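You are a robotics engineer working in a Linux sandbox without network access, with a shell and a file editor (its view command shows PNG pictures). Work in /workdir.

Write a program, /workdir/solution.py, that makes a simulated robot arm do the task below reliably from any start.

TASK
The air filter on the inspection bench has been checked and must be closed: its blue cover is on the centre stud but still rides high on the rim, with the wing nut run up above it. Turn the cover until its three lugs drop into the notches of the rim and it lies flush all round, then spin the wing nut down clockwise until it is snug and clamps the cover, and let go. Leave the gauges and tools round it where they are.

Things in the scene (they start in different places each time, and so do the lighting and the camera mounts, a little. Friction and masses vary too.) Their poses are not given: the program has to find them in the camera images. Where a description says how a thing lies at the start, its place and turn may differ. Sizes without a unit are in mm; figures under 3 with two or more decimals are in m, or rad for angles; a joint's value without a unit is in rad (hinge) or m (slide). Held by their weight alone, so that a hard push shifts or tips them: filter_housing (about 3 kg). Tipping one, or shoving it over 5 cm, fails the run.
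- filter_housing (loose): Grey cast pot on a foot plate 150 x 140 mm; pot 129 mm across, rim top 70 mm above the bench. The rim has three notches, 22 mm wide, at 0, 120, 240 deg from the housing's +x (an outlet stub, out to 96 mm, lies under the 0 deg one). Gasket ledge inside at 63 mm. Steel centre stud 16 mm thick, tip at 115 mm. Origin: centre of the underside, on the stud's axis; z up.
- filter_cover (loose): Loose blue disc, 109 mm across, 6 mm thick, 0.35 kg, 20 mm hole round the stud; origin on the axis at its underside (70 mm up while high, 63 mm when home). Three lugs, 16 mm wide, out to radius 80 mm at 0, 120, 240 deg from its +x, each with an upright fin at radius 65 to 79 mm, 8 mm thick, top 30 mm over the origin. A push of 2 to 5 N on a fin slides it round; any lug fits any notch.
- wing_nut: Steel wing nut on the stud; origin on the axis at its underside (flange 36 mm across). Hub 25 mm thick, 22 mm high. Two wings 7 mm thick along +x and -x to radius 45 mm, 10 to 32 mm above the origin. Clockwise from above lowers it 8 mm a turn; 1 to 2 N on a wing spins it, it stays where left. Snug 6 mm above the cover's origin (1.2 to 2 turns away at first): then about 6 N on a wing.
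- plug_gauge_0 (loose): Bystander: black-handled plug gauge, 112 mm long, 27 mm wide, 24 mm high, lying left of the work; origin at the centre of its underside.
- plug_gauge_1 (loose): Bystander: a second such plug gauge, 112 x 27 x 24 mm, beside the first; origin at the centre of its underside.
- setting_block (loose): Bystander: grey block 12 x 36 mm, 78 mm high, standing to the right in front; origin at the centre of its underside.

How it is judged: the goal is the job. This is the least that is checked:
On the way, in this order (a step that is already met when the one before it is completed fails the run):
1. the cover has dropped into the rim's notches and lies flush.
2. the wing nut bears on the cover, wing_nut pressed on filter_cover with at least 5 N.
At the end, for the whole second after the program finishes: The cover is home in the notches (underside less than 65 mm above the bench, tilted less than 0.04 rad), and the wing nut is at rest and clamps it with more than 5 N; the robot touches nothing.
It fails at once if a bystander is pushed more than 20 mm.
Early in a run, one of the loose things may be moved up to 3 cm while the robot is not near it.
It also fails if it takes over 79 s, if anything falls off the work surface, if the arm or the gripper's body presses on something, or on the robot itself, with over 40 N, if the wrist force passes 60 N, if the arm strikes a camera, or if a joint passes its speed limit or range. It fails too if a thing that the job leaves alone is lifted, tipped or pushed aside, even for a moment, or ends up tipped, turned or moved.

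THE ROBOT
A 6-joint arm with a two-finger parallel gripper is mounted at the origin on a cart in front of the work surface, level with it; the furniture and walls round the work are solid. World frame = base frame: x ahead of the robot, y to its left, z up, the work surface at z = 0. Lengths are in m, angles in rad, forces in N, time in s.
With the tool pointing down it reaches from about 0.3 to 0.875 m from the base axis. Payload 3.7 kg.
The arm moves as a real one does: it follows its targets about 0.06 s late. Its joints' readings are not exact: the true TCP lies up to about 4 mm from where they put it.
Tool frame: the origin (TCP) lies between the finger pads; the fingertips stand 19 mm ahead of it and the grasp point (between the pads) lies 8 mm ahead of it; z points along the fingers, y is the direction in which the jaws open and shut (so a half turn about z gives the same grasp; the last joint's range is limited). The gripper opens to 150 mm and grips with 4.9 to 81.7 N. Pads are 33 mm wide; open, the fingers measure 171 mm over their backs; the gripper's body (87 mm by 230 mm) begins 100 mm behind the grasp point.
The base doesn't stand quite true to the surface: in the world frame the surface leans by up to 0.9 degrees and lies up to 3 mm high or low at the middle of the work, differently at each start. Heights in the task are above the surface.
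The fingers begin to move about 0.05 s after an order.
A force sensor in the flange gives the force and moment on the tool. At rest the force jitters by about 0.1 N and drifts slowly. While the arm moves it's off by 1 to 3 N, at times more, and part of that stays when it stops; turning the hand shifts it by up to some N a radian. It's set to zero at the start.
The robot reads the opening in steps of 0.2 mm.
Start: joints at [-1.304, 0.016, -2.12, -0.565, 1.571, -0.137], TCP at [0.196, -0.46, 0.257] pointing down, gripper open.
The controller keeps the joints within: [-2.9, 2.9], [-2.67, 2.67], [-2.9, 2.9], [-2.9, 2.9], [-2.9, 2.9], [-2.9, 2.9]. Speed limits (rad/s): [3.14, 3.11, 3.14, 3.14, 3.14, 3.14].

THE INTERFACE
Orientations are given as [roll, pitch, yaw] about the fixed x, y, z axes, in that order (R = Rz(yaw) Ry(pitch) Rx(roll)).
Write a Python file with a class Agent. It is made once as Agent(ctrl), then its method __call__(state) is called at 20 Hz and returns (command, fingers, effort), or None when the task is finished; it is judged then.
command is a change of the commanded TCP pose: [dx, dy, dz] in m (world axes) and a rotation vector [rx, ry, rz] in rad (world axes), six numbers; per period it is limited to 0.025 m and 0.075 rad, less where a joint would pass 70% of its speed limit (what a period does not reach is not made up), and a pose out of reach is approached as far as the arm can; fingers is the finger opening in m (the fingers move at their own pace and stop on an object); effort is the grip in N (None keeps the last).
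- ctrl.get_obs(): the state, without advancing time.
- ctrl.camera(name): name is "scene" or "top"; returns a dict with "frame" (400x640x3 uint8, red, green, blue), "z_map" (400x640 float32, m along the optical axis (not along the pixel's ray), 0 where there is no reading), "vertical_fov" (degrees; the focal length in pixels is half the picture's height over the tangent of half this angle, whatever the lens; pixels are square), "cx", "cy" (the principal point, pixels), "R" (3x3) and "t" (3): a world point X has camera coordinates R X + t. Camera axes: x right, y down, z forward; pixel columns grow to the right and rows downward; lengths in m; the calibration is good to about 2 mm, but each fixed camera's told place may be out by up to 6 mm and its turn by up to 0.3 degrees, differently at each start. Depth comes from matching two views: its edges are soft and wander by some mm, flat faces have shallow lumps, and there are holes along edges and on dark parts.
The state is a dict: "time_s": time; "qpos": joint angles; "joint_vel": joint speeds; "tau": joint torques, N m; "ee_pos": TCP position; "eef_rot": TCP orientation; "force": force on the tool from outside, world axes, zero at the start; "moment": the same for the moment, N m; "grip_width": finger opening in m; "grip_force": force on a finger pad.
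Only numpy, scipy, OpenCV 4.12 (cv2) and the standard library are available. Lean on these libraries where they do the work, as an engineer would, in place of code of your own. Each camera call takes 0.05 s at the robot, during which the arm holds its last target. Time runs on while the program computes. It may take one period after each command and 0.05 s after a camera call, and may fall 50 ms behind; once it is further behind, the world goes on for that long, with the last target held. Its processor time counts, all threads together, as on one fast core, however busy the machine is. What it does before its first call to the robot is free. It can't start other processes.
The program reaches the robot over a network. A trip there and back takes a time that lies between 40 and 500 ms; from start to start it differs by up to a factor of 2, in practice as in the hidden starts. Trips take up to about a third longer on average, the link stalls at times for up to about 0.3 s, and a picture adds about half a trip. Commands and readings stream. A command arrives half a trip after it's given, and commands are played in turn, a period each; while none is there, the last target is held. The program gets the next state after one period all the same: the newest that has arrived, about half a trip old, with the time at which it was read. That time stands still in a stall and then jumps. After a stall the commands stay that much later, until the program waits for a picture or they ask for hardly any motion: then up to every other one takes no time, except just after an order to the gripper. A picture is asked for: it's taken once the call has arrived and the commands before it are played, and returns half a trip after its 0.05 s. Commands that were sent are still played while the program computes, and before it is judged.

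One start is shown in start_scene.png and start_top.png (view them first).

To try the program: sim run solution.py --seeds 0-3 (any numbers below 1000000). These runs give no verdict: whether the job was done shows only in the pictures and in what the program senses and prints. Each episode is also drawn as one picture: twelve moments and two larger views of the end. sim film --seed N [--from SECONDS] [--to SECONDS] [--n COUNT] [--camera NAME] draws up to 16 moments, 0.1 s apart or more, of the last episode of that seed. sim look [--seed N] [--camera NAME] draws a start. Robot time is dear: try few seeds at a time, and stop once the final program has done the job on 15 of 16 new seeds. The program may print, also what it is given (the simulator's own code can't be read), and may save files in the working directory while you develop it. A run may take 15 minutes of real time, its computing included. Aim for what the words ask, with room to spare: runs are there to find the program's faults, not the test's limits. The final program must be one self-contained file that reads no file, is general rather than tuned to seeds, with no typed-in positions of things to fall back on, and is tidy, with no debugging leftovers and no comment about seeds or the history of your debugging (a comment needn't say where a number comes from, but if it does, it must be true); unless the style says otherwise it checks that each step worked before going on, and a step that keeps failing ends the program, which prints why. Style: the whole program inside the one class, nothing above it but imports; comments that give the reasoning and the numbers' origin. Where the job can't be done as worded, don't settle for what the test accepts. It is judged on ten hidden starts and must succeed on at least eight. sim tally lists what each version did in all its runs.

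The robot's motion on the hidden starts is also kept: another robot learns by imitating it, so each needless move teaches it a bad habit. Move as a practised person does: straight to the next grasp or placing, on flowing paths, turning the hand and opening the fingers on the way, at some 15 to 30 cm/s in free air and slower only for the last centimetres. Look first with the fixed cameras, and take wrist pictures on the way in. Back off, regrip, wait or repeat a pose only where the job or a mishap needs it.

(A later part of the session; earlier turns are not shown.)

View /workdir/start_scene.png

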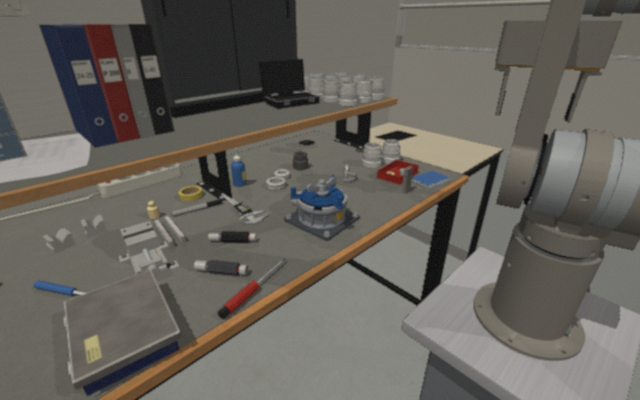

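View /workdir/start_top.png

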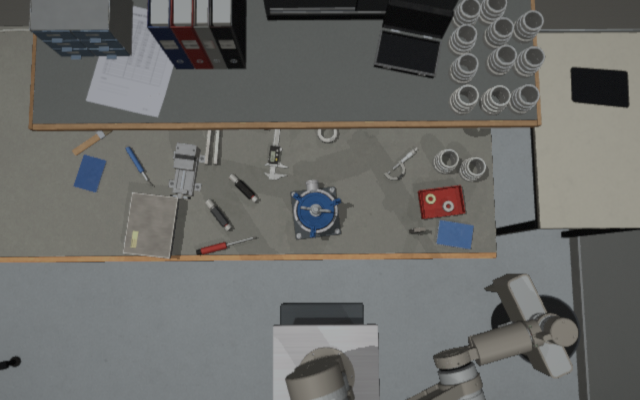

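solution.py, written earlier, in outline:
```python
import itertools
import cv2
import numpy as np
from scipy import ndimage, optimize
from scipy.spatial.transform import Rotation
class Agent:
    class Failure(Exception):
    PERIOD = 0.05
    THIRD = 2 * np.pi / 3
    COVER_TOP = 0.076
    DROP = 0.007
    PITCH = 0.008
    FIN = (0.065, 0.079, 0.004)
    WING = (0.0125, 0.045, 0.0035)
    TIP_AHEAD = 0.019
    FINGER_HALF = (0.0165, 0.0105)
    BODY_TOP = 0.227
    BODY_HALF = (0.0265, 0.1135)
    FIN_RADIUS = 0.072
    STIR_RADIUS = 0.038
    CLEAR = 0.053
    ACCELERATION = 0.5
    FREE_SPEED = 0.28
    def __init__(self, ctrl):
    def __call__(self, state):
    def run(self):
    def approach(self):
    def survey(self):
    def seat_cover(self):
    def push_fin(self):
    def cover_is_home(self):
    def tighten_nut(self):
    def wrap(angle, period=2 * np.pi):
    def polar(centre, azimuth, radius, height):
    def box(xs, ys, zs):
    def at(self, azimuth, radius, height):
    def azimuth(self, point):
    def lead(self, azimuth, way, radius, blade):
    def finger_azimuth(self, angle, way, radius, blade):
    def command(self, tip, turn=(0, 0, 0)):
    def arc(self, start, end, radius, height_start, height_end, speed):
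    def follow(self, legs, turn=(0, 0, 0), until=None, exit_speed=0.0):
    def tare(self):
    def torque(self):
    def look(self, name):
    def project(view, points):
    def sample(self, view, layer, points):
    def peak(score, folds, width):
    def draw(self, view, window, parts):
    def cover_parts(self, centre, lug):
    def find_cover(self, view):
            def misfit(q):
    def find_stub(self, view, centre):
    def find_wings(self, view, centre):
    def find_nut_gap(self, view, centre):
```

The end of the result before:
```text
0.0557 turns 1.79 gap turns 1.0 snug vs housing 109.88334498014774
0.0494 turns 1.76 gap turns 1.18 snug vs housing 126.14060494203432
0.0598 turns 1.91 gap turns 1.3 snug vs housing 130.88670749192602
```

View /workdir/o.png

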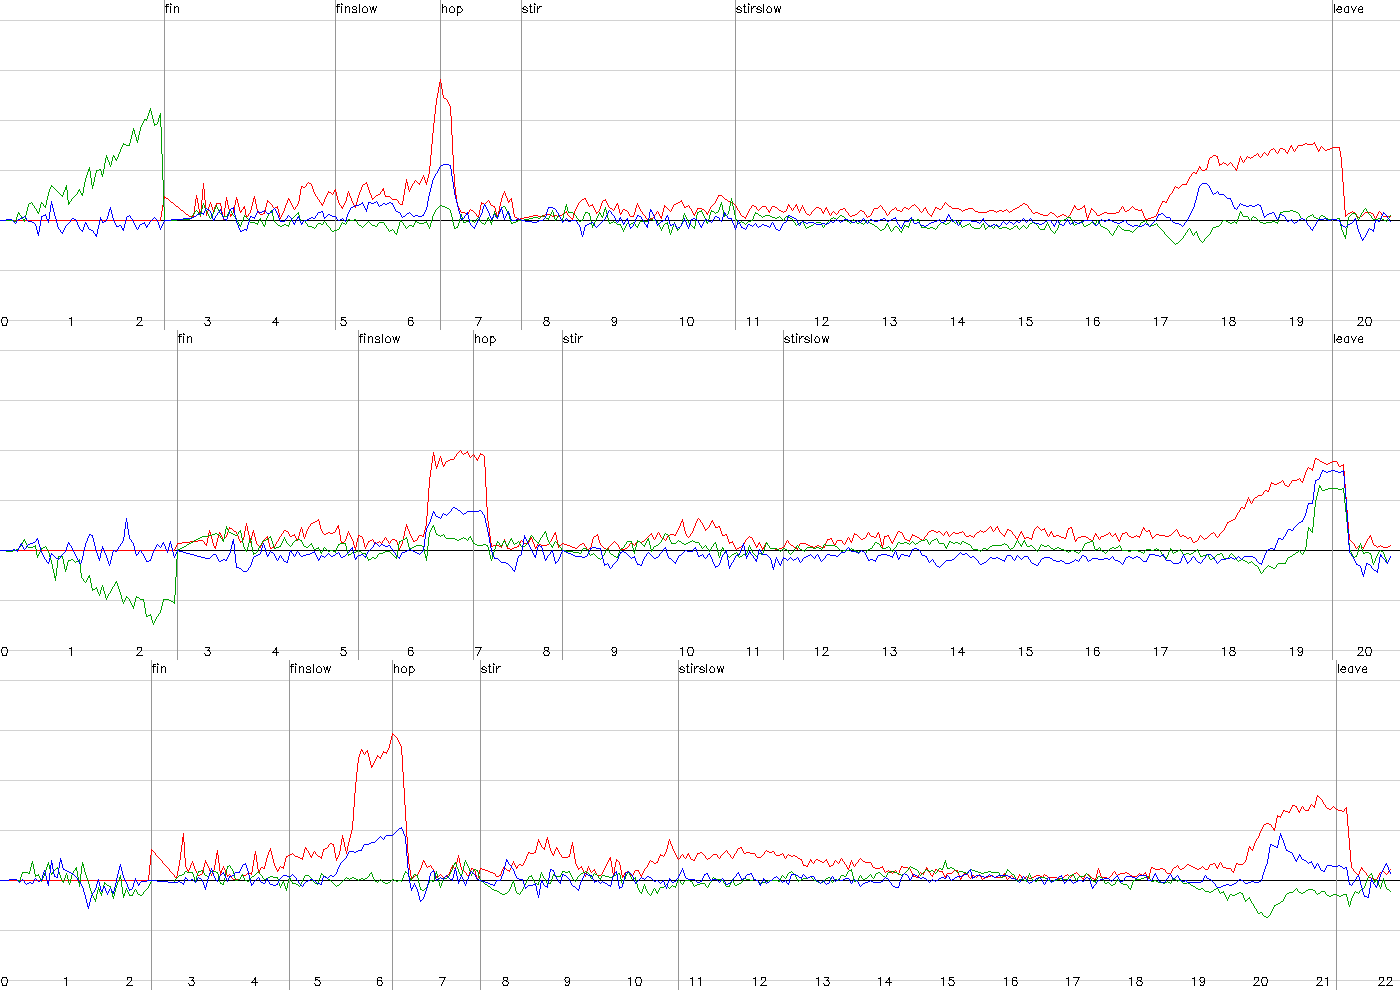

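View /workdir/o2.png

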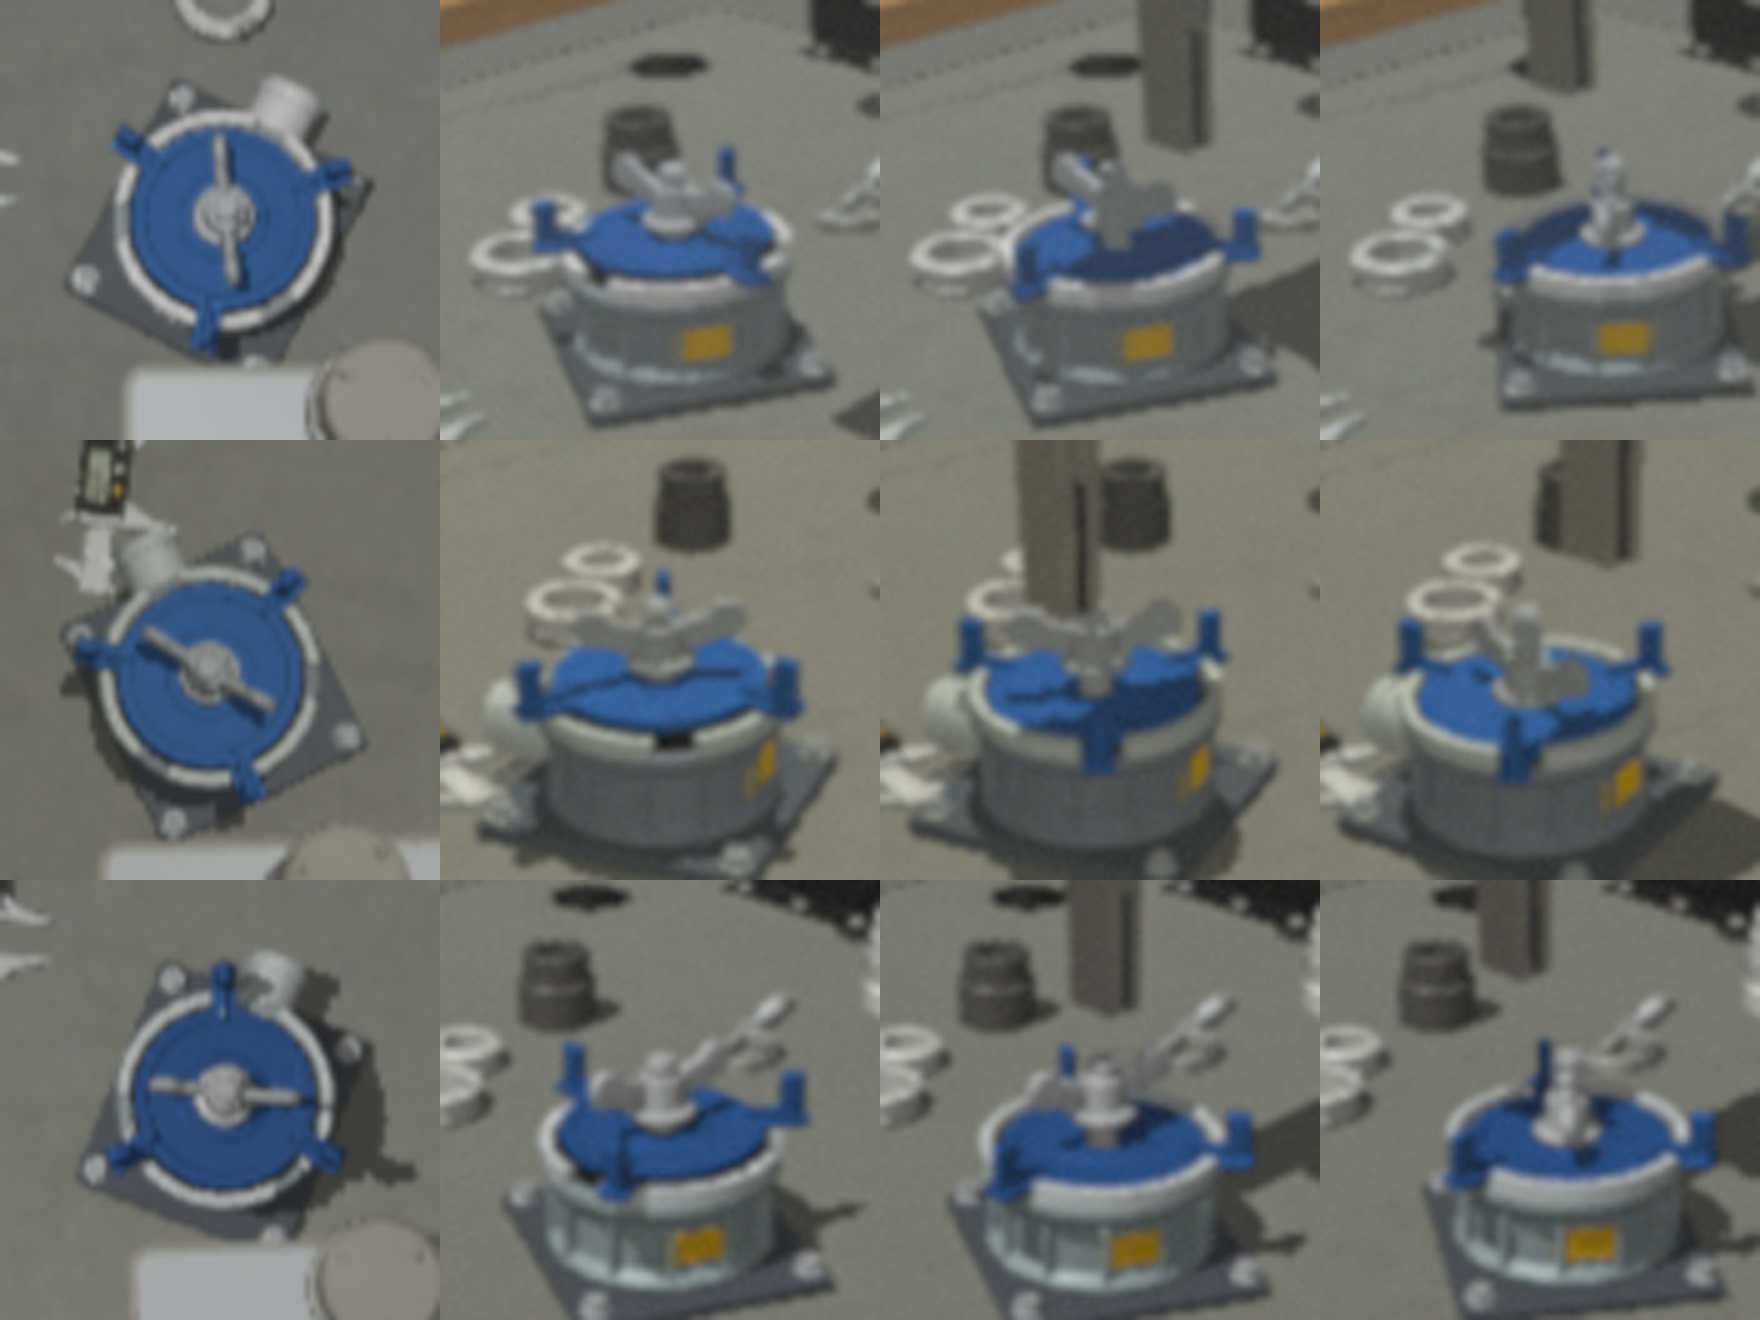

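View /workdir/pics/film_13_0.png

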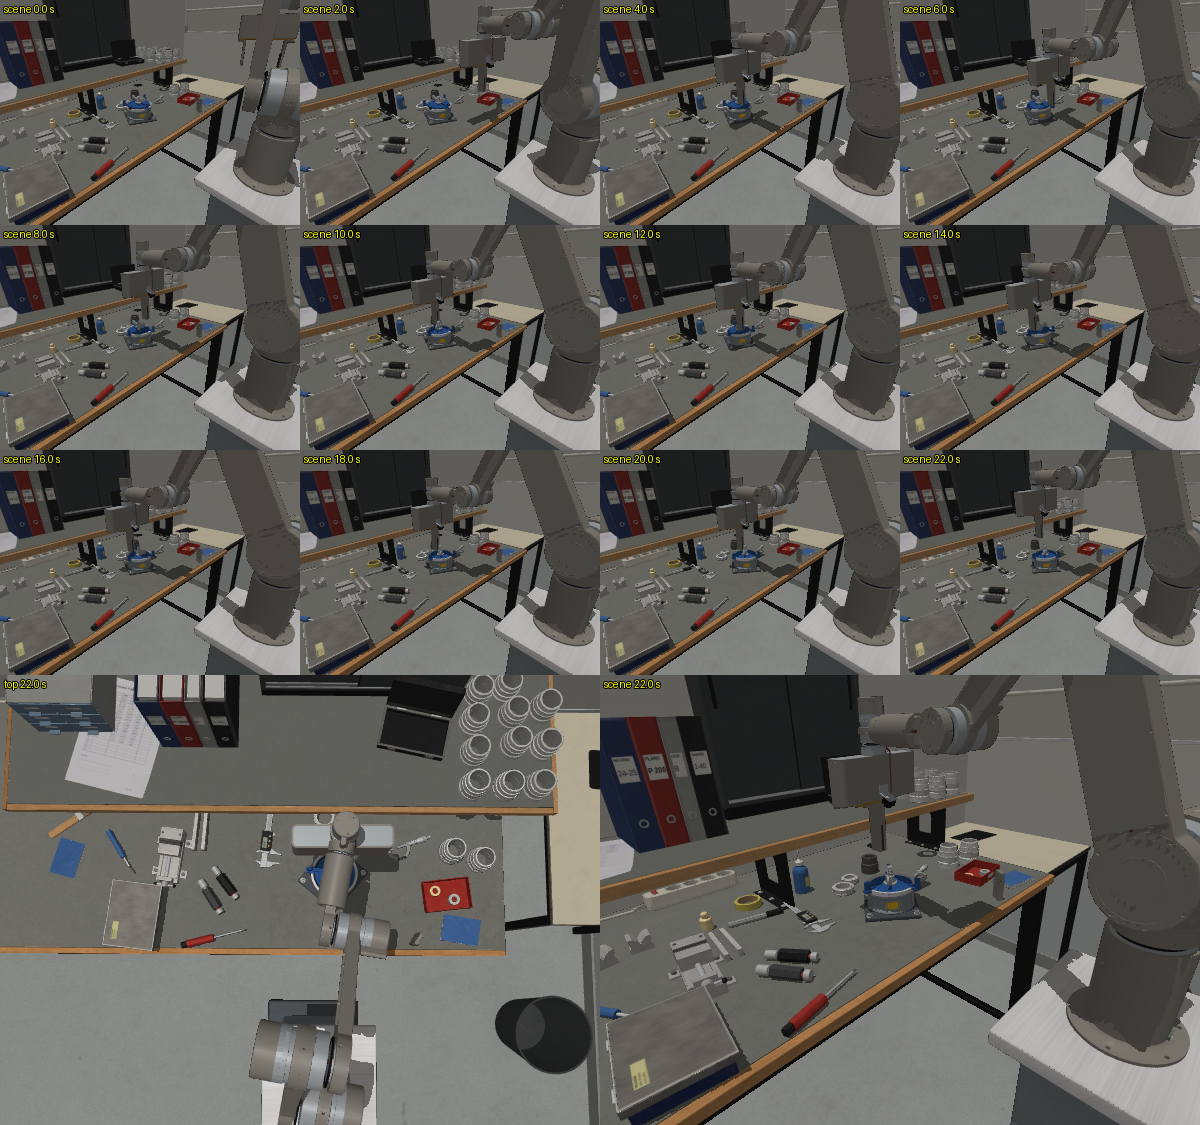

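```bash
cd /workdir; cat > pl2.py <<'E'
import pickle,sys,numpy as np
from solution import Agent
np.set_printoptions(precision=1,suppress=True)
a=Agent(None)
for k in sys.argv[1:]:
    D=pickle.load(open(f'data/run_{k}.pkl','rb')); L=D['log']; c=D['centre']; print(k,np.degrees(D['notch']))
    for name,r,bl in(('finslow',.072,a.FIN),('stirslow',.038,a.WING)):
        i=[j for j,l in enumerate(L) if l['tag']==name]; j0=[j for j,l in enumerate(L) if l['tag']==name[:-4]][0]
        i=i[-76:] if name=='stirslow' else i
        az=lambda l,n='ee_pos':np.arctan2(*(l[n]-c)[1::-1])
        way=np.sign(a.wrap(az(L[i[5]])-az(L[i[0]])))
        for j in range(i[0],i[-1]+8,2):
            l=L[j]; z=az(l); w=z+way*a.lead(z,way,r,bl); F=l['force']-L[j0]['force']
            print(name,l['time_s'],'az %.0f'%np.degrees(z),'rel %.1f'%np.degrees(a.wrap(w-D['notch'],np.pi if r<.05 else a.THIRD)),'tq %.3f'%(way*l['tq']),'Fn %.1f Fr %.1f Fz %.1f'%(-way*(-F[0]*np.sin(w)+F[1]*np.cos(w)),F[0]*np.cos(w)+F[1]*np.sin(w),F[2]),'Mz %.3f'%(l['moment']-L[j0]['moment'])[2],'lag %.1f'%(np.linalg.norm(l['ee_pos']-l['tip']-[0,0,.019])*1e3))
E
python pl2.py 0.0557 0.0494 0.0598
```

```text
0.0557 329.5
finslow 4.9417 az -175 rel -10.6 tq 0.121 Fn 0.8 Fr -1.3 Fz 0.3 Mz 0.005 lag 5.3
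finslow 5.05 az -170 rel -5.9 tq 0.046 Fn -0.1 Fr -0.2 Fz 0.2 Mz -0.004 lag 2.3
finslow 5.1417 az -169 rel -4.8 tq 0.112 Fn 0.7 Fr -0.1 Fz 0.8 Mz -0.016 lag 2.4
finslow 5.25 az -169 rel -4.1 tq 0.050 Fn 0.1 Fr -0.0 Fz 1.5 Mz 0.002 lag 2.2
finslow 5.35 az -168 rel -3.0 tq 0.139 Fn 1.0 Fr -1.0 Fz 1.8 Mz -0.006 lag 2.1
finslow 5.4417 az -167 rel -2.1 tq 0.127 Fn 0.8 Fr -0.4 Fz 1.7 Mz -0.020 lag 2.1
finslow 5.55 az -166 rel -1.0 tq 0.097 Fn 0.6 Fr -0.8 Fz 1.9 Mz 0.006 lag 1.9
finslow 5.65 az -165 rel 0.1 tq 0.125 Fn 1.0 Fr -0.5 Fz 1.6 Mz 0.002 lag 1.9
finslow 5.7417 az -164 rel 1.4 tq 0.095 Fn 0.3 Fr -1.3 Fz 1.7 Mz -0.006 lag 2.0
finslow 5.8417 az -163 rel 2.4 tq 0.083 Fn 0.2 Fr -1.6 Fz 0.8 Mz 0.002 lag 2.0
finslow 5.9417 az -162 rel 3.4 tq 0.061 Fn -0.2 Fr -0.2 Fz 0.2 Mz -0.025 lag 1.8
finslow 6.0417 az -162 rel 4.7 tq 0.116 Fn 1.0 Fr -0.8 Fz 0.8 Mz 0.013 lag 1.8
finslow 6.1333 az -161 rel 5.6 tq 0.158 Fn 1.3 Fr -0.5 Fz 0.4 Mz -0.014 lag 2.0
finslow 6.2417 az -160 rel 6.6 tq 0.177 Fn 1.4 Fr -0.7 Fz 0.4 Mz -0.020 lag 1.9
finslow 6.3417 az -159 rel 8.0 tq 0.196 Fn 1.8 Fr -1.4 Fz 2.7 Mz 0.002 lag 2.0
finslow 6.4417 az -158 rel 8.7 tq 0.478 Fn 5.9 Fr -0.7 Fz 4.6 Mz -0.014 lag 2.5
finslow 6.5417 az -158 rel 9.3 tq 0.491 Fn 6.3 Fr -0.4 Fz 5.6 Mz -0.008 lag 1.5
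finslow 6.6417 az -157 rel 10.4 tq 0.452 Fn 5.7 Fr -0.7 Fz 5.4 Mz -0.005 lag 6.5
finslow 6.7417 az -158 rel 8.8 tq 0.057 Fn -0.0 Fr -0.7 Fz 1.4 Mz -0.001 lag 8.4
stirslow 15.85 az 38 rel 42.8 tq 0.057 Fn 0.9 Fr -1.0 Fz -0.1 Mz 0.006 lag 3.7
stirslow 15.95 az 35 rel 40.7 tq 0.046 Fn 1.3 Fr -0.7 Fz -0.3 Mz -0.013 lag 3.7
stirslow 16.0417 az 32 rel 38.7 tq -0.001 Fn 0.3 Fr -0.7 Fz -0.1 Mz -0.024 lag 3.8
stirslow 16.15 az 29 rel 36.3 tq 0.031 Fn 0.7 Fr -0.8 Fz -0.6 Mz -0.009 lag 3.7
stirslow 16.2417 az 26 rel 34.2 tq 0.020 Fn 0.5 Fr -0.9 Fz 0.0 Mz -0.014 lag 3.8
stirslow 16.35 az 23 rel 31.7 tq 0.024 Fn 0.4 Fr -1.3 Fz 0.1 Mz -0.014 lag 3.7
stirslow 16.4 az 22 rel 30.4 tq 0.028 Fn 0.3 Fr -1.8 Fz -0.2 Mz -0.012 lag 4.6
stirslow 16.55 az 17 rel 22.6 tq 0.053 Fn 1.6 Fr -1.8 Fz -0.1 Mz -0.037 lag 3.8
stirslow 16.65 az 15 rel 17.9 tq 0.037 Fn 1.4 Fr -1.9 Fz -0.4 Mz -0.050 lag 4.0
stirslow 16.7417 az 12 rel 13.3 tq 0.043 Fn 1.4 Fr -1.8 Fz -0.6 Mz -0.044 lag 4.1
stirslow 16.8417 az 9 rel 8.4 tq 0.042 Fn 1.5 Fr -1.2 Fz -0.6 Mz -0.036 lag 4.1
stirslow 16.95 az 5 rel 3.4 tq 0.008 Fn 0.6 Fr -1.1 Fz -0.7 Mz -0.044 lag 3.9
stirslow 17.05 az 2 rel -0.9 tq 0.020 Fn 1.0 Fr -1.1 Fz 0.1 Mz -0.044 lag 3.9
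stirslow 17.1417 az -0 rel -4.1 tq 0.076 Fn 2.6 Fr -3.1 Fz 0.6 Mz -0.085 lag 4.3
stirslow 17.2417 az -2 rel -6.8 tq 0.098 Fn 3.4 Fr -4.6 Fz 0.3 Mz -0.119 lag 4.9
stirslow 17.3417 az -4 rel -9.3 tq 0.133 Fn 4.5 Fr -6.2 Fz -0.4 Mz -0.154 lag 5.6
stirslow 17.4417 az -6 rel -11.9 tq 0.141 Fn 5.1 Fr -6.0 Fz -0.7 Mz -0.164 lag 6.2
stirslow 17.55 az -10 rel -15.7 tq 0.169 Fn 5.7 Fr -5.3 Fz 0.3 Mz -0.139 lag 6.0
stirslow 17.6417 az -12 rel -18.7 tq 0.188 Fn 5.9 Fr -5.9 Fz 2.2 Mz -0.142 lag 6.3
stirslow 17.7417 az -15 rel -21.8 tq 0.199 Fn 4.8 Fr -6.5 Fz 3.6 Mz -0.115 lag 6.4
stirslow 17.8417 az -18 rel -24.8 tq 0.245 Fn 6.5 Fr -6.8 Fz 3.4 Mz -0.127 lag 6.5
stirslow 17.95 az -21 rel -28.0 tq 0.256 Fn 6.7 Fr -5.9 Fz 2.8 Mz -0.102 lag 6.4
stirslow 18.05 az -24 rel -31.0 tq 0.230 Fn 6.6 Fr -5.1 Fz 2.6 Mz -0.104 lag 6.3
stirslow 18.1417 az -27 rel -33.6 tq 0.229 Fn 6.1 Fr -5.0 Fz 2.2 Mz -0.089 lag 6.5
stirslow 18.2417 az -30 rel -36.3 tq 0.198 Fn 5.5 Fr -4.5 Fz 1.1 Mz -0.093 lag 6.5
stirslow 18.3417 az -33 rel -39.0 tq 0.231 Fn 6.2 Fr -4.1 Fz 1.4 Mz -0.071 lag 6.6
stirslow 18.4417 az -36 rel -41.6 tq 0.247 Fn 6.3 Fr -4.6 Fz 1.4 Mz -0.068 lag 6.6
stirslow 18.5417 az -39 rel -44.1 tq 0.265 Fn 6.5 Fr -4.6 Fz 1.6 Mz -0.056 lag 6.6
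stirslow 18.65 az -42 rel -46.9 tq 0.269 Fn 6.4 Fr -4.9 Fz 0.3 Mz -0.056 lag 6.4
stirslow 18.7333 az -45 rel -48.9 tq 0.278 Fn 6.3 Fr -4.7 Fz 0.7 Mz -0.041 lag 6.8
stirslow 18.8417 az -48 rel -51.6 tq 0.267 Fn 6.2 Fr -4.6 Fz 0.0 Mz -0.047 lag 6.6
stirslow 18.9417 az -51 rel -54.0 tq 0.282 Fn 7.1 Fr -3.7 Fz 0.3 Mz -0.043 lag 6.6
stirslow 19.05 az -54 rel -56.5 tq 0.299 Fn 7.1 Fr -3.4 Fz 0.1 Mz -0.020 lag 6.4
stirslow 19.15 az -57 rel -58.8 tq 0.299 Fn 6.9 Fr -3.5 Fz -0.0 Mz -0.017 lag 6.4
stirslow 19.25 az -60 rel -62.5 tq 0.306 Fn 6.3 Fr -4.1 Fz -0.1 Mz -0.002 lag 5.5
stirslow 19.35 az -63 rel -66.7 tq 0.303 Fn 6.4 Fr -3.6 Fz -1.0 Mz 0.003 lag 3.6
stirslow 19.4417 az -66 rel -69.8 tq 0.272 Fn 5.5 Fr -3.8 Fz 0.1 Mz -0.001 lag 2.2
stirslow 19.5417 az -66 rel -70.1 tq 0.279 Fn 6.0 Fr -3.9 Fz 0.2 Mz -0.015 lag 2.2
stirslow 19.65 az -66 rel -70.1 tq 0.290 Fn 6.0 Fr -4.0 Fz 0.1 Mz -0.007 lag 1.8
stirslow 19.75 az -66 rel -70.1 tq 0.289 Fn 6.0 Fr -4.0 Fz -0.1 Mz -0.007 lag 3.2
stirslow 19.8417 az -65 rel -69.5 tq 0.015 Fn 0.1 Fr -2.3 Fz -0.7 Mz -0.054 lag 5.9
stirslow 19.95 az -62 rel -64.3 tq -0.033 Fn -0.3 Fr 1.0 Fz -0.3 Mz -0.017 lag 10.4
0.0494 24.5
finslow 5.2917 az 170 rel 11.7 tq 0.059 Fn 2.0 Fr -0.6 Fz -0.5 Mz -0.036 lag 6.2
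finslow 5.3917 az 166 rel 7.3 tq 0.005 Fn 1.2 Fr -0.7 Fz -0.7 Mz -0.035 lag 2.9
finslow 5.4917 az 165 rel 6.0 tq 0.043 Fn 1.5 Fr -1.2 Fz 0.3 Mz -0.024 lag 2.6
finslow 5.5917 az 165 rel 5.1 tq 0.035 Fn 1.4 Fr -0.7 Fz 0.3 Mz -0.016 lag 2.9
finslow 5.6917 az 164 rel 4.3 tq 0.050 Fn 1.8 Fr -0.7 Fz 0.3 Mz -0.026 lag 2.9
finslow 5.7917 az 163 rel 3.3 tq 0.042 Fn 1.7 Fr -0.9 Fz 0.0 Mz -0.029 lag 2.9
finslow 5.8917 az 162 rel 1.8 tq -0.001 Fn 1.1 Fr 0.5 Fz -0.9 Mz -0.004 lag 2.8
finslow 5.9917 az 161 rel 0.8 tq 0.100 Fn 2.7 Fr 0.5 Fz -0.2 Mz -0.008 lag 2.7
finslow 6.0917 az 160 rel -0.2 tq 0.035 Fn 1.6 Fr -0.2 Fz -0.2 Mz -0.014 lag 2.7
finslow 6.1917 az 159 rel -1.6 tq 0.058 Fn 1.8 Fr -0.1 Fz -0.5 Mz -0.001 lag 2.7
finslow 6.2917 az 158 rel -2.5 tq 0.105 Fn 2.7 Fr -1.8 Fz 2.2 Mz -0.044 lag 2.9
finslow 6.3917 az 158 rel -3.1 tq 0.389 Fn 7.1 Fr 0.5 Fz 3.9 Mz -0.016 lag 3.4
finslow 6.4917 az 157 rel -3.8 tq 0.375 Fn 6.6 Fr -0.6 Fz 3.2 Mz -0.017 lag 3.5
finslow 6.5917 az 156 rel -5.3 tq 0.356 Fn 6.2 Fr -0.7 Fz 3.4 Mz -0.010 lag 3.5
finslow 6.6917 az 155 rel -6.3 tq 0.361 Fn 6.3 Fr -0.7 Fz 4.2 Mz -0.013 lag 3.5
finslow 6.7917 az 154 rel -7.7 tq 0.396 Fn 6.7 Fr -1.0 Fz 3.9 Mz -0.008 lag 3.5
finslow 6.8917 az 153 rel -8.7 tq 0.393 Fn 6.8 Fr -1.2 Fz 3.9 Mz -0.019 lag 3.3
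finslow 6.9833 az 153 rel -10.1 tq 0.383 Fn 6.4 Fr -1.4 Fz 3.8 Mz -0.006 lag 1.9
finslow 7.0917 az 152 rel -10.9 tq 0.385 Fn 6.4 Fr -1.7 Fz 3.9 Mz -0.011 lag 3.5
finslow 7.1917 az 152 rel -10.9 tq 0.131 Fn 3.3 Fr -0.7 Fz 2.1 Mz -0.029 lag 7.1
finslow 7.2917 az 154 rel -7.6 tq 0.017 Fn 1.1 Fr -0.4 Fz -0.9 Mz 0.008 lag 8.7
stirslow 15.8583 az -72 rel 47.6 tq 0.036 Fn 1.1 Fr -1.0 Fz -0.9 Mz -0.011 lag 5.0
stirslow 15.9583 az -75 rel 43.9 tq 0.055 Fn 1.4 Fr -0.9 Fz -0.5 Mz 0.000 lag 4.8
stirslow 16.0583 az -78 rel 40.5 tq 0.045 Fn 1.8 Fr -0.4 Fz -1.2 Mz -0.010 lag 4.9
stirslow 16.1583 az -81 rel 37.4 tq 0.067 Fn 1.6 Fr -1.2 Fz -0.9 Mz -0.001 lag 4.9
stirslow 16.25 az -84 rel 34.6 tq 0.056 Fn 1.4 Fr -1.2 Fz -1.0 Mz -0.004 lag 5.1
stirslow 16.3583 az -87 rel 31.4 tq 0.071 Fn 1.5 Fr -1.1 Fz -0.9 Mz 0.010 lag 5.0
stirslow 16.4583 az -90 rel 28.5 tq 0.068 Fn 1.7 Fr -1.1 Fz -1.0 Mz 0.004 lag 5.0
stirslow 16.5583 az -93 rel 25.7 tq 0.064 Fn 1.5 Fr -1.2 Fz -1.5 Mz 0.002 lag 5.0
stirslow 16.6583 az -96 rel 23.0 tq 0.056 Fn 1.3 Fr -1.2 Fz -0.7 Mz 0.001 lag 5.1
stirslow 16.7583 az -99 rel 20.5 tq 0.058 Fn 1.5 Fr -1.1 Fz -0.7 Mz -0.000 lag 5.2
stirslow 16.8583 az -101 rel 18.0 tq 0.089 Fn 1.5 Fr -1.5 Fz -1.1 Mz 0.021 lag 5.4
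stirslow 16.9583 az -104 rel 15.5 tq 0.077 Fn 1.7 Fr -1.1 Fz -0.4 Mz 0.011 lag 5.4
stirslow 17.0583 az -107 rel 13.0 tq 0.062 Fn 1.6 Fr -0.9 Fz -0.6 Mz 0.008 lag 5.4
stirslow 17.1583 az -110 rel 10.5 tq 0.059 Fn 1.1 Fr -1.6 Fz -0.5 Mz 0.003 lag 5.3
stirslow 17.2583 az -113 rel 8.0 tq 0.058 Fn 1.5 Fr -0.8 Fz -1.0 Mz 0.009 lag 5.2
stirslow 17.3583 az -117 rel 5.7 tq 0.080 Fn 1.9 Fr -1.4 Fz -1.3 Mz 0.004 lag 5.2
stirslow 17.4583 az -120 rel 3.4 tq 0.060 Fn 1.5 Fr -1.5 Fz -0.4 Mz -0.005 lag 5.2
stirslow 17.5583 az -123 rel 1.1 tq 0.052 Fn 1.1 Fr -1.2 Fz -1.0 Mz 0.009 lag 5.2
stirslow 17.6583 az -126 rel -1.2 tq 0.040 Fn 1.1 Fr -0.6 Fz -1.1 Mz 0.007 lag 5.2
stirslow 17.7583 az -129 rel -3.4 tq 0.041 Fn 0.9 Fr -1.2 Fz -0.8 Mz 0.006 lag 5.2
stirslow 17.85 az -131 rel -5.1 tq 0.063 Fn 1.1 Fr -1.7 Fz -0.5 Mz 0.013 lag 5.4
stirslow 17.9583 az -134 rel -7.1 tq 0.049 Fn 1.1 Fr -1.1 Fz -1.3 Mz 0.009 lag 5.3
stirslow 18.0583 az -137 rel -9.0 tq 0.082 Fn 1.8 Fr -1.9 Fz -0.9 Mz 0.006 lag 5.4
stirslow 18.1583 az -140 rel -10.8 tq 0.118 Fn 3.0 Fr -1.9 Fz -0.7 Mz 0.002 lag 5.5
stirslow 18.2583 az -143 rel -12.8 tq 0.151 Fn 3.6 Fr -3.0 Fz -0.7 Mz -0.001 lag 5.6
stirslow 18.3583 az -146 rel -14.8 tq 0.165 Fn 3.9 Fr -3.0 Fz -0.7 Mz 0.002 lag 5.8
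stirslow 18.4583 az -149 rel -17.0 tq 0.186 Fn 4.9 Fr -3.4 Fz -0.7 Mz -0.015 lag 5.9
stirslow 18.5583 az -151 rel -19.1 tq 0.217 Fn 5.5 Fr -4.2 Fz -1.2 Mz -0.015 lag 6.0
stirslow 18.6583 az -154 rel -21.2 tq 0.237 Fn 5.7 Fr -4.4 Fz -0.4 Mz -0.006 lag 6.2
stirslow 18.7583 az -157 rel -23.5 tq 0.268 Fn 6.1 Fr -4.4 Fz 0.2 Mz 0.016 lag 6.3
stirslow 18.8583 az -160 rel -27.4 tq 0.267 Fn 6.1 Fr -4.0 Fz 1.2 Mz 0.018 lag 6.4
stirslow 18.9583 az -163 rel -32.5 tq 0.258 Fn 6.4 Fr -4.5 Fz 1.5 Mz -0.010 lag 6.5
stirslow 19.0583 az -166 rel -37.5 tq 0.279 Fn 6.5 Fr -4.0 Fz 1.9 Mz 0.015 lag 6.6
stirslow 19.1583 az -169 rel -42.3 tq 0.288 Fn 7.0 Fr -3.9 Fz 2.7 Mz 0.012 lag 6.6
stirslow 19.2583 az -172 rel -47.0 tq 0.305 Fn 7.2 Fr -4.3 Fz 3.4 Mz 0.013 lag 5.7
stirslow 19.3583 az -174 rel -50.6 tq 0.319 Fn 9.2 Fr -3.7 Fz 4.6 Mz -0.025 lag 4.1
stirslow 19.4583 az -176 rel -53.5 tq 0.359 Fn 12.6 Fr -0.5 Fz 7.1 Mz -0.027 lag 2.9
stirslow 19.5583 az -176 rel -53.9 tq 0.342 Fn 12.8 Fr -1.1 Fz 7.8 Mz -0.063 lag 2.7
stirslow 19.6583 az -176 rel -53.9 tq 0.356 Fn 13.0 Fr -1.1 Fz 7.9 Mz -0.053 lag 2.2
stirslow 19.7583 az -176 rel -53.9 tq 0.335 Fn 12.6 Fr -1.0 Fz 7.7 Mz -0.063 lag 2.1
stirslow 19.8583 az -176 rel -53.6 tq 0.185 Fn 7.8 Fr -1.1 Fz 4.6 Mz -0.061 lag 5.1
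stirslow 19.9583 az -174 rel -51.3 tq -0.026 Fn -0.4 Fr -0.6 Fz -0.7 Mz 0.001 lag 10.9
0.0598 338.0
finslow 4.625 az -113 rel 9.7 tq 0.100 Fn 2.1 Fr -0.4 Fz 0.2 Mz -0.011 lag 6.1
finslow 4.725 az -118 rel 5.8 tq 0.095 Fn 1.7 Fr -1.0 Fz 0.3 Mz -0.002 lag 2.3
finslow 4.825 az -119 rel 4.9 tq 0.082 Fn 1.4 Fr -0.6 Fz -0.7 Mz 0.015 lag 2.4
finslow 4.925 az -119 rel 4.7 tq 0.112 Fn 1.9 Fr -0.2 Fz -0.1 Mz 0.022 lag 3.3
finslow 5.025 az -120 rel 3.8 tq 0.115 Fn 2.0 Fr -0.9 Fz -0.0 Mz 0.006 lag 3.2
finslow 5.125 az -121 rel 2.6 tq 0.086 Fn 1.9 Fr 0.1 Fz -0.5 Mz 0.007 lag 2.6
finslow 5.225 az -122 rel 1.9 tq 0.129 Fn 2.2 Fr -0.6 Fz 0.1 Mz 0.011 lag 2.7
finslow 5.325 az -123 rel 1.1 tq 0.142 Fn 2.4 Fr -1.2 Fz 0.3 Mz -0.003 lag 2.8
finslow 5.425 az -124 rel 0.2 tq 0.101 Fn 2.0 Fr -1.2 Fz 1.4 Mz -0.014 lag 2.7
finslow 5.525 az -124 rel -0.5 tq 0.108 Fn 2.4 Fr -0.5 Fz 2.2 Mz -0.017 lag 2.9
finslow 5.625 az -125 rel -1.3 tq 0.204 Fn 3.3 Fr -0.8 Fz 2.8 Mz 0.010 lag 3.0
finslow 5.725 az -126 rel -1.8 tq 0.484 Fn 6.9 Fr -2.3 Fz 2.9 Mz 0.014 lag 3.5
finslow 5.825 az -126 rel -2.3 tq 0.503 Fn 7.0 Fr -2.3 Fz 3.5 Mz 0.023 lag 3.9
finslow 5.925 az -127 rel -3.1 tq 0.452 Fn 6.7 Fr -1.4 Fz 3.8 Mz 0.011 lag 4.0
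finslow 6.025 az -128 rel -3.9 tq 0.497 Fn 6.8 Fr -2.4 Fz 4.1 Mz 0.027 lag 4.1
finslow 6.125 az -129 rel -4.6 tq 0.513 Fn 7.0 Fr -2.5 Fz 4.1 Mz 0.029 lag 4.2
finslow 6.225 az -130 rel -5.4 tq 0.534 Fn 7.1 Fr -2.6 Fz 4.4 Mz 0.043 lag 4.2
finslow 6.325 az -131 rel -6.1 tq 0.571 Fn 7.8 Fr -2.7 Fz 4.9 Mz 0.032 lag 1.6
finslow 6.4167 az -131 rel -6.7 tq 0.533 Fn 7.1 Fr -2.4 Fz 5.3 Mz 0.045 lag 5.0
finslow 6.525 az -131 rel -6.0 tq 0.078 Fn 1.8 Fr 0.0 Fz 0.6 Mz 0.006 lag 7.2
stirslow 17.5417 az 71 rel 58.1 tq 0.045 Fn 1.9 Fr -0.9 Fz -0.0 Mz 0.036 lag 5.9
stirslow 17.6417 az 68 rel 55.6 tq 0.009 Fn 1.8 Fr -1.6 Fz 0.1 Mz -0.010 lag 5.8
stirslow 17.7417 az 65 rel 53.2 tq 0.017 Fn 1.3 Fr -1.5 Fz -0.1 Mz 0.012 lag 5.7
stirslow 17.8417 az 62 rel 50.8 tq 0.017 Fn 2.0 Fr -1.2 Fz 0.4 Mz -0.004 lag 5.7
stirslow 17.9417 az 59 rel 48.5 tq 0.027 Fn 1.6 Fr -1.5 Fz -0.0 Mz 0.011 lag 5.7
stirslow 18.0417 az 56 rel 46.2 tq 0.017 Fn 1.2 Fr -1.8 Fz 0.3 Mz 0.006 lag 5.7
stirslow 18.1417 az 53 rel 43.9 tq 0.015 Fn 1.9 Fr -1.0 Fz 0.2 Mz -0.004 lag 5.7
stirslow 18.2333 az 50 rel 42.2 tq 0.017 Fn 1.7 Fr -0.8 Fz 0.5 Mz 0.008 lag 5.8
stirslow 18.3417 az 47 rel 40.1 tq 0.007 Fn 1.6 Fr -0.5 Fz -0.0 Mz 0.004 lag 5.6
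stirslow 18.4417 az 44 rel 38.2 tq 0.043 Fn 2.0 Fr -1.1 Fz 0.7 Mz 0.012 lag 5.7
stirslow 18.5417 az 41 rel 36.1 tq 0.045 Fn 2.0 Fr -1.3 Fz -0.3 Mz 0.012 lag 5.6
stirslow 18.6417 az 37 rel 34.0 tq 0.027 Fn 2.0 Fr -1.1 Fz 0.1 Mz -0.007 lag 5.6
stirslow 18.7417 az 35 rel 31.7 tq 0.046 Fn 2.3 Fr -0.9 Fz 0.1 Mz 0.004 lag 5.6
stirslow 18.8417 az 31 rel 29.5 tq 0.043 Fn 1.8 Fr -0.8 Fz -0.1 Mz 0.016 lag 5.6
stirslow 18.9417 az 28 rel 27.3 tq 0.059 Fn 2.1 Fr -1.2 Fz -0.0 Mz 0.010 lag 5.6
stirslow 18.9667 az 28 rel 26.7 tq 0.060 Fn 2.3 Fr -1.3 Fz -0.2 Mz 0.003 lag 7.1
stirslow 19.1417 az 22 rel 22.6 tq 0.043 Fn 1.5 Fr -1.6 Fz -0.2 Mz 0.007 lag 5.6
stirslow 19.2417 az 20 rel 19.8 tq 0.044 Fn 1.5 Fr -1.9 Fz 0.4 Mz 0.000 lag 6.3
stirslow 19.3333 az 18 rel 15.7 tq 0.062 Fn 2.1 Fr -2.3 Fz 0.0 Mz -0.011 lag 6.8
stirslow 19.4417 az 15 rel 9.9 tq 0.047 Fn 2.0 Fr -2.0 Fz -0.7 Mz -0.023 lag 6.6
stirslow 19.5333 az 12 rel 5.2 tq 0.049 Fn 1.8 Fr -2.3 Fz -0.5 Mz -0.026 lag 6.7
stirslow 19.6417 az 9 rel -0.1 tq 0.044 Fn 1.5 Fr -2.5 Fz -0.5 Mz -0.030 lag 6.5
stirslow 19.7417 az 6 rel -4.6 tq 0.064 Fn 1.4 Fr -2.6 Fz -0.3 Mz -0.015 lag 6.5
stirslow 19.8417 az 3 rel -9.0 tq 0.063 Fn 1.1 Fr -2.3 Fz -0.0 Mz -0.004 lag 6.5
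stirslow 19.9417 az -0 rel -12.5 tq 0.136 Fn 3.3 Fr -4.4 Fz -0.2 Mz -0.048 lag 6.7
stirslow 20.0417 az -2 rel -15.3 tq 0.152 Fn 4.0 Fr -6.3 Fz -0.3 Mz -0.098 lag 7.3
stirslow 20.1417 az -4 rel -18.0 tq 0.201 Fn 5.3 Fr -7.8 Fz -0.0 Mz -0.126 lag 7.9
stirslow 20.2417 az -6 rel -20.5 tq 0.226 Fn 6.4 Fr -9.2 Fz 1.7 Mz -0.170 lag 8.5
stirslow 20.3417 az -9 rel -23.5 tq 0.196 Fn 5.8 Fr -7.4 Fz 3.3 Mz -0.147 lag 8.8
stirslow 20.4417 az -12 rel -26.9 tq 0.249 Fn 6.7 Fr -7.9 Fz 4.6 Mz -0.137 lag 8.9
stirslow 20.5333 az -15 rel -29.8 tq 0.272 Fn 7.1 Fr -7.1 Fz 3.0 Mz -0.113 lag 8.1
stirslow 20.6417 az -18 rel -33.3 tq 0.299 Fn 7.1 Fr -7.0 Fz 2.6 Mz -0.088 lag 7.9
stirslow 20.7417 az -21 rel -36.3 tq 0.272 Fn 6.7 Fr -6.7 Fz 2.6 Mz -0.103 lag 7.9
stirslow 20.8417 az -24 rel -39.2 tq 0.280 Fn 6.4 Fr -6.4 Fz 1.9 Mz -0.079 lag 7.9
stirslow 20.9333 az -27 rel -41.9 tq 0.303 Fn 7.0 Fr -6.4 Fz 1.8 Mz -0.078 lag 7.1
stirslow 21.0417 az -30 rel -44.9 tq 0.339 Fn 7.0 Fr -7.1 Fz 1.6 Mz -0.061 lag 4.9
stirslow 21.1417 az -33 rel -47.6 tq 0.303 Fn 6.5 Fr -6.2 Fz 0.8 Mz -0.063 lag 2.9
stirslow 21.2417 az -35 rel -49.1 tq 0.282 Fn 5.6 Fr -6.2 Fz 1.4 Mz -0.059 lag 1.8
stirslow 21.3417 az -35 rel -49.1 tq 0.281 Fn 5.7 Fr -6.0 Fz 1.4 Mz -0.058 lag 1.3
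stirslow 21.4417 az -35 rel -49.1 tq 0.274 Fn 5.7 Fr -6.0 Fz 1.1 Mz -0.065 lag 2.9
stirslow 21.5417 az -35 rel -48.9 tq 0.143 Fn 2.0 Fr -4.8 Fz -0.4 Mz -0.054 lag 6.1
stirslow 21.6417 az -32 rel -46.8 tq 0.031 Fn -0.8 Fr -0.8 Fz 0.1 Mz 0.012 lag 11.4
```

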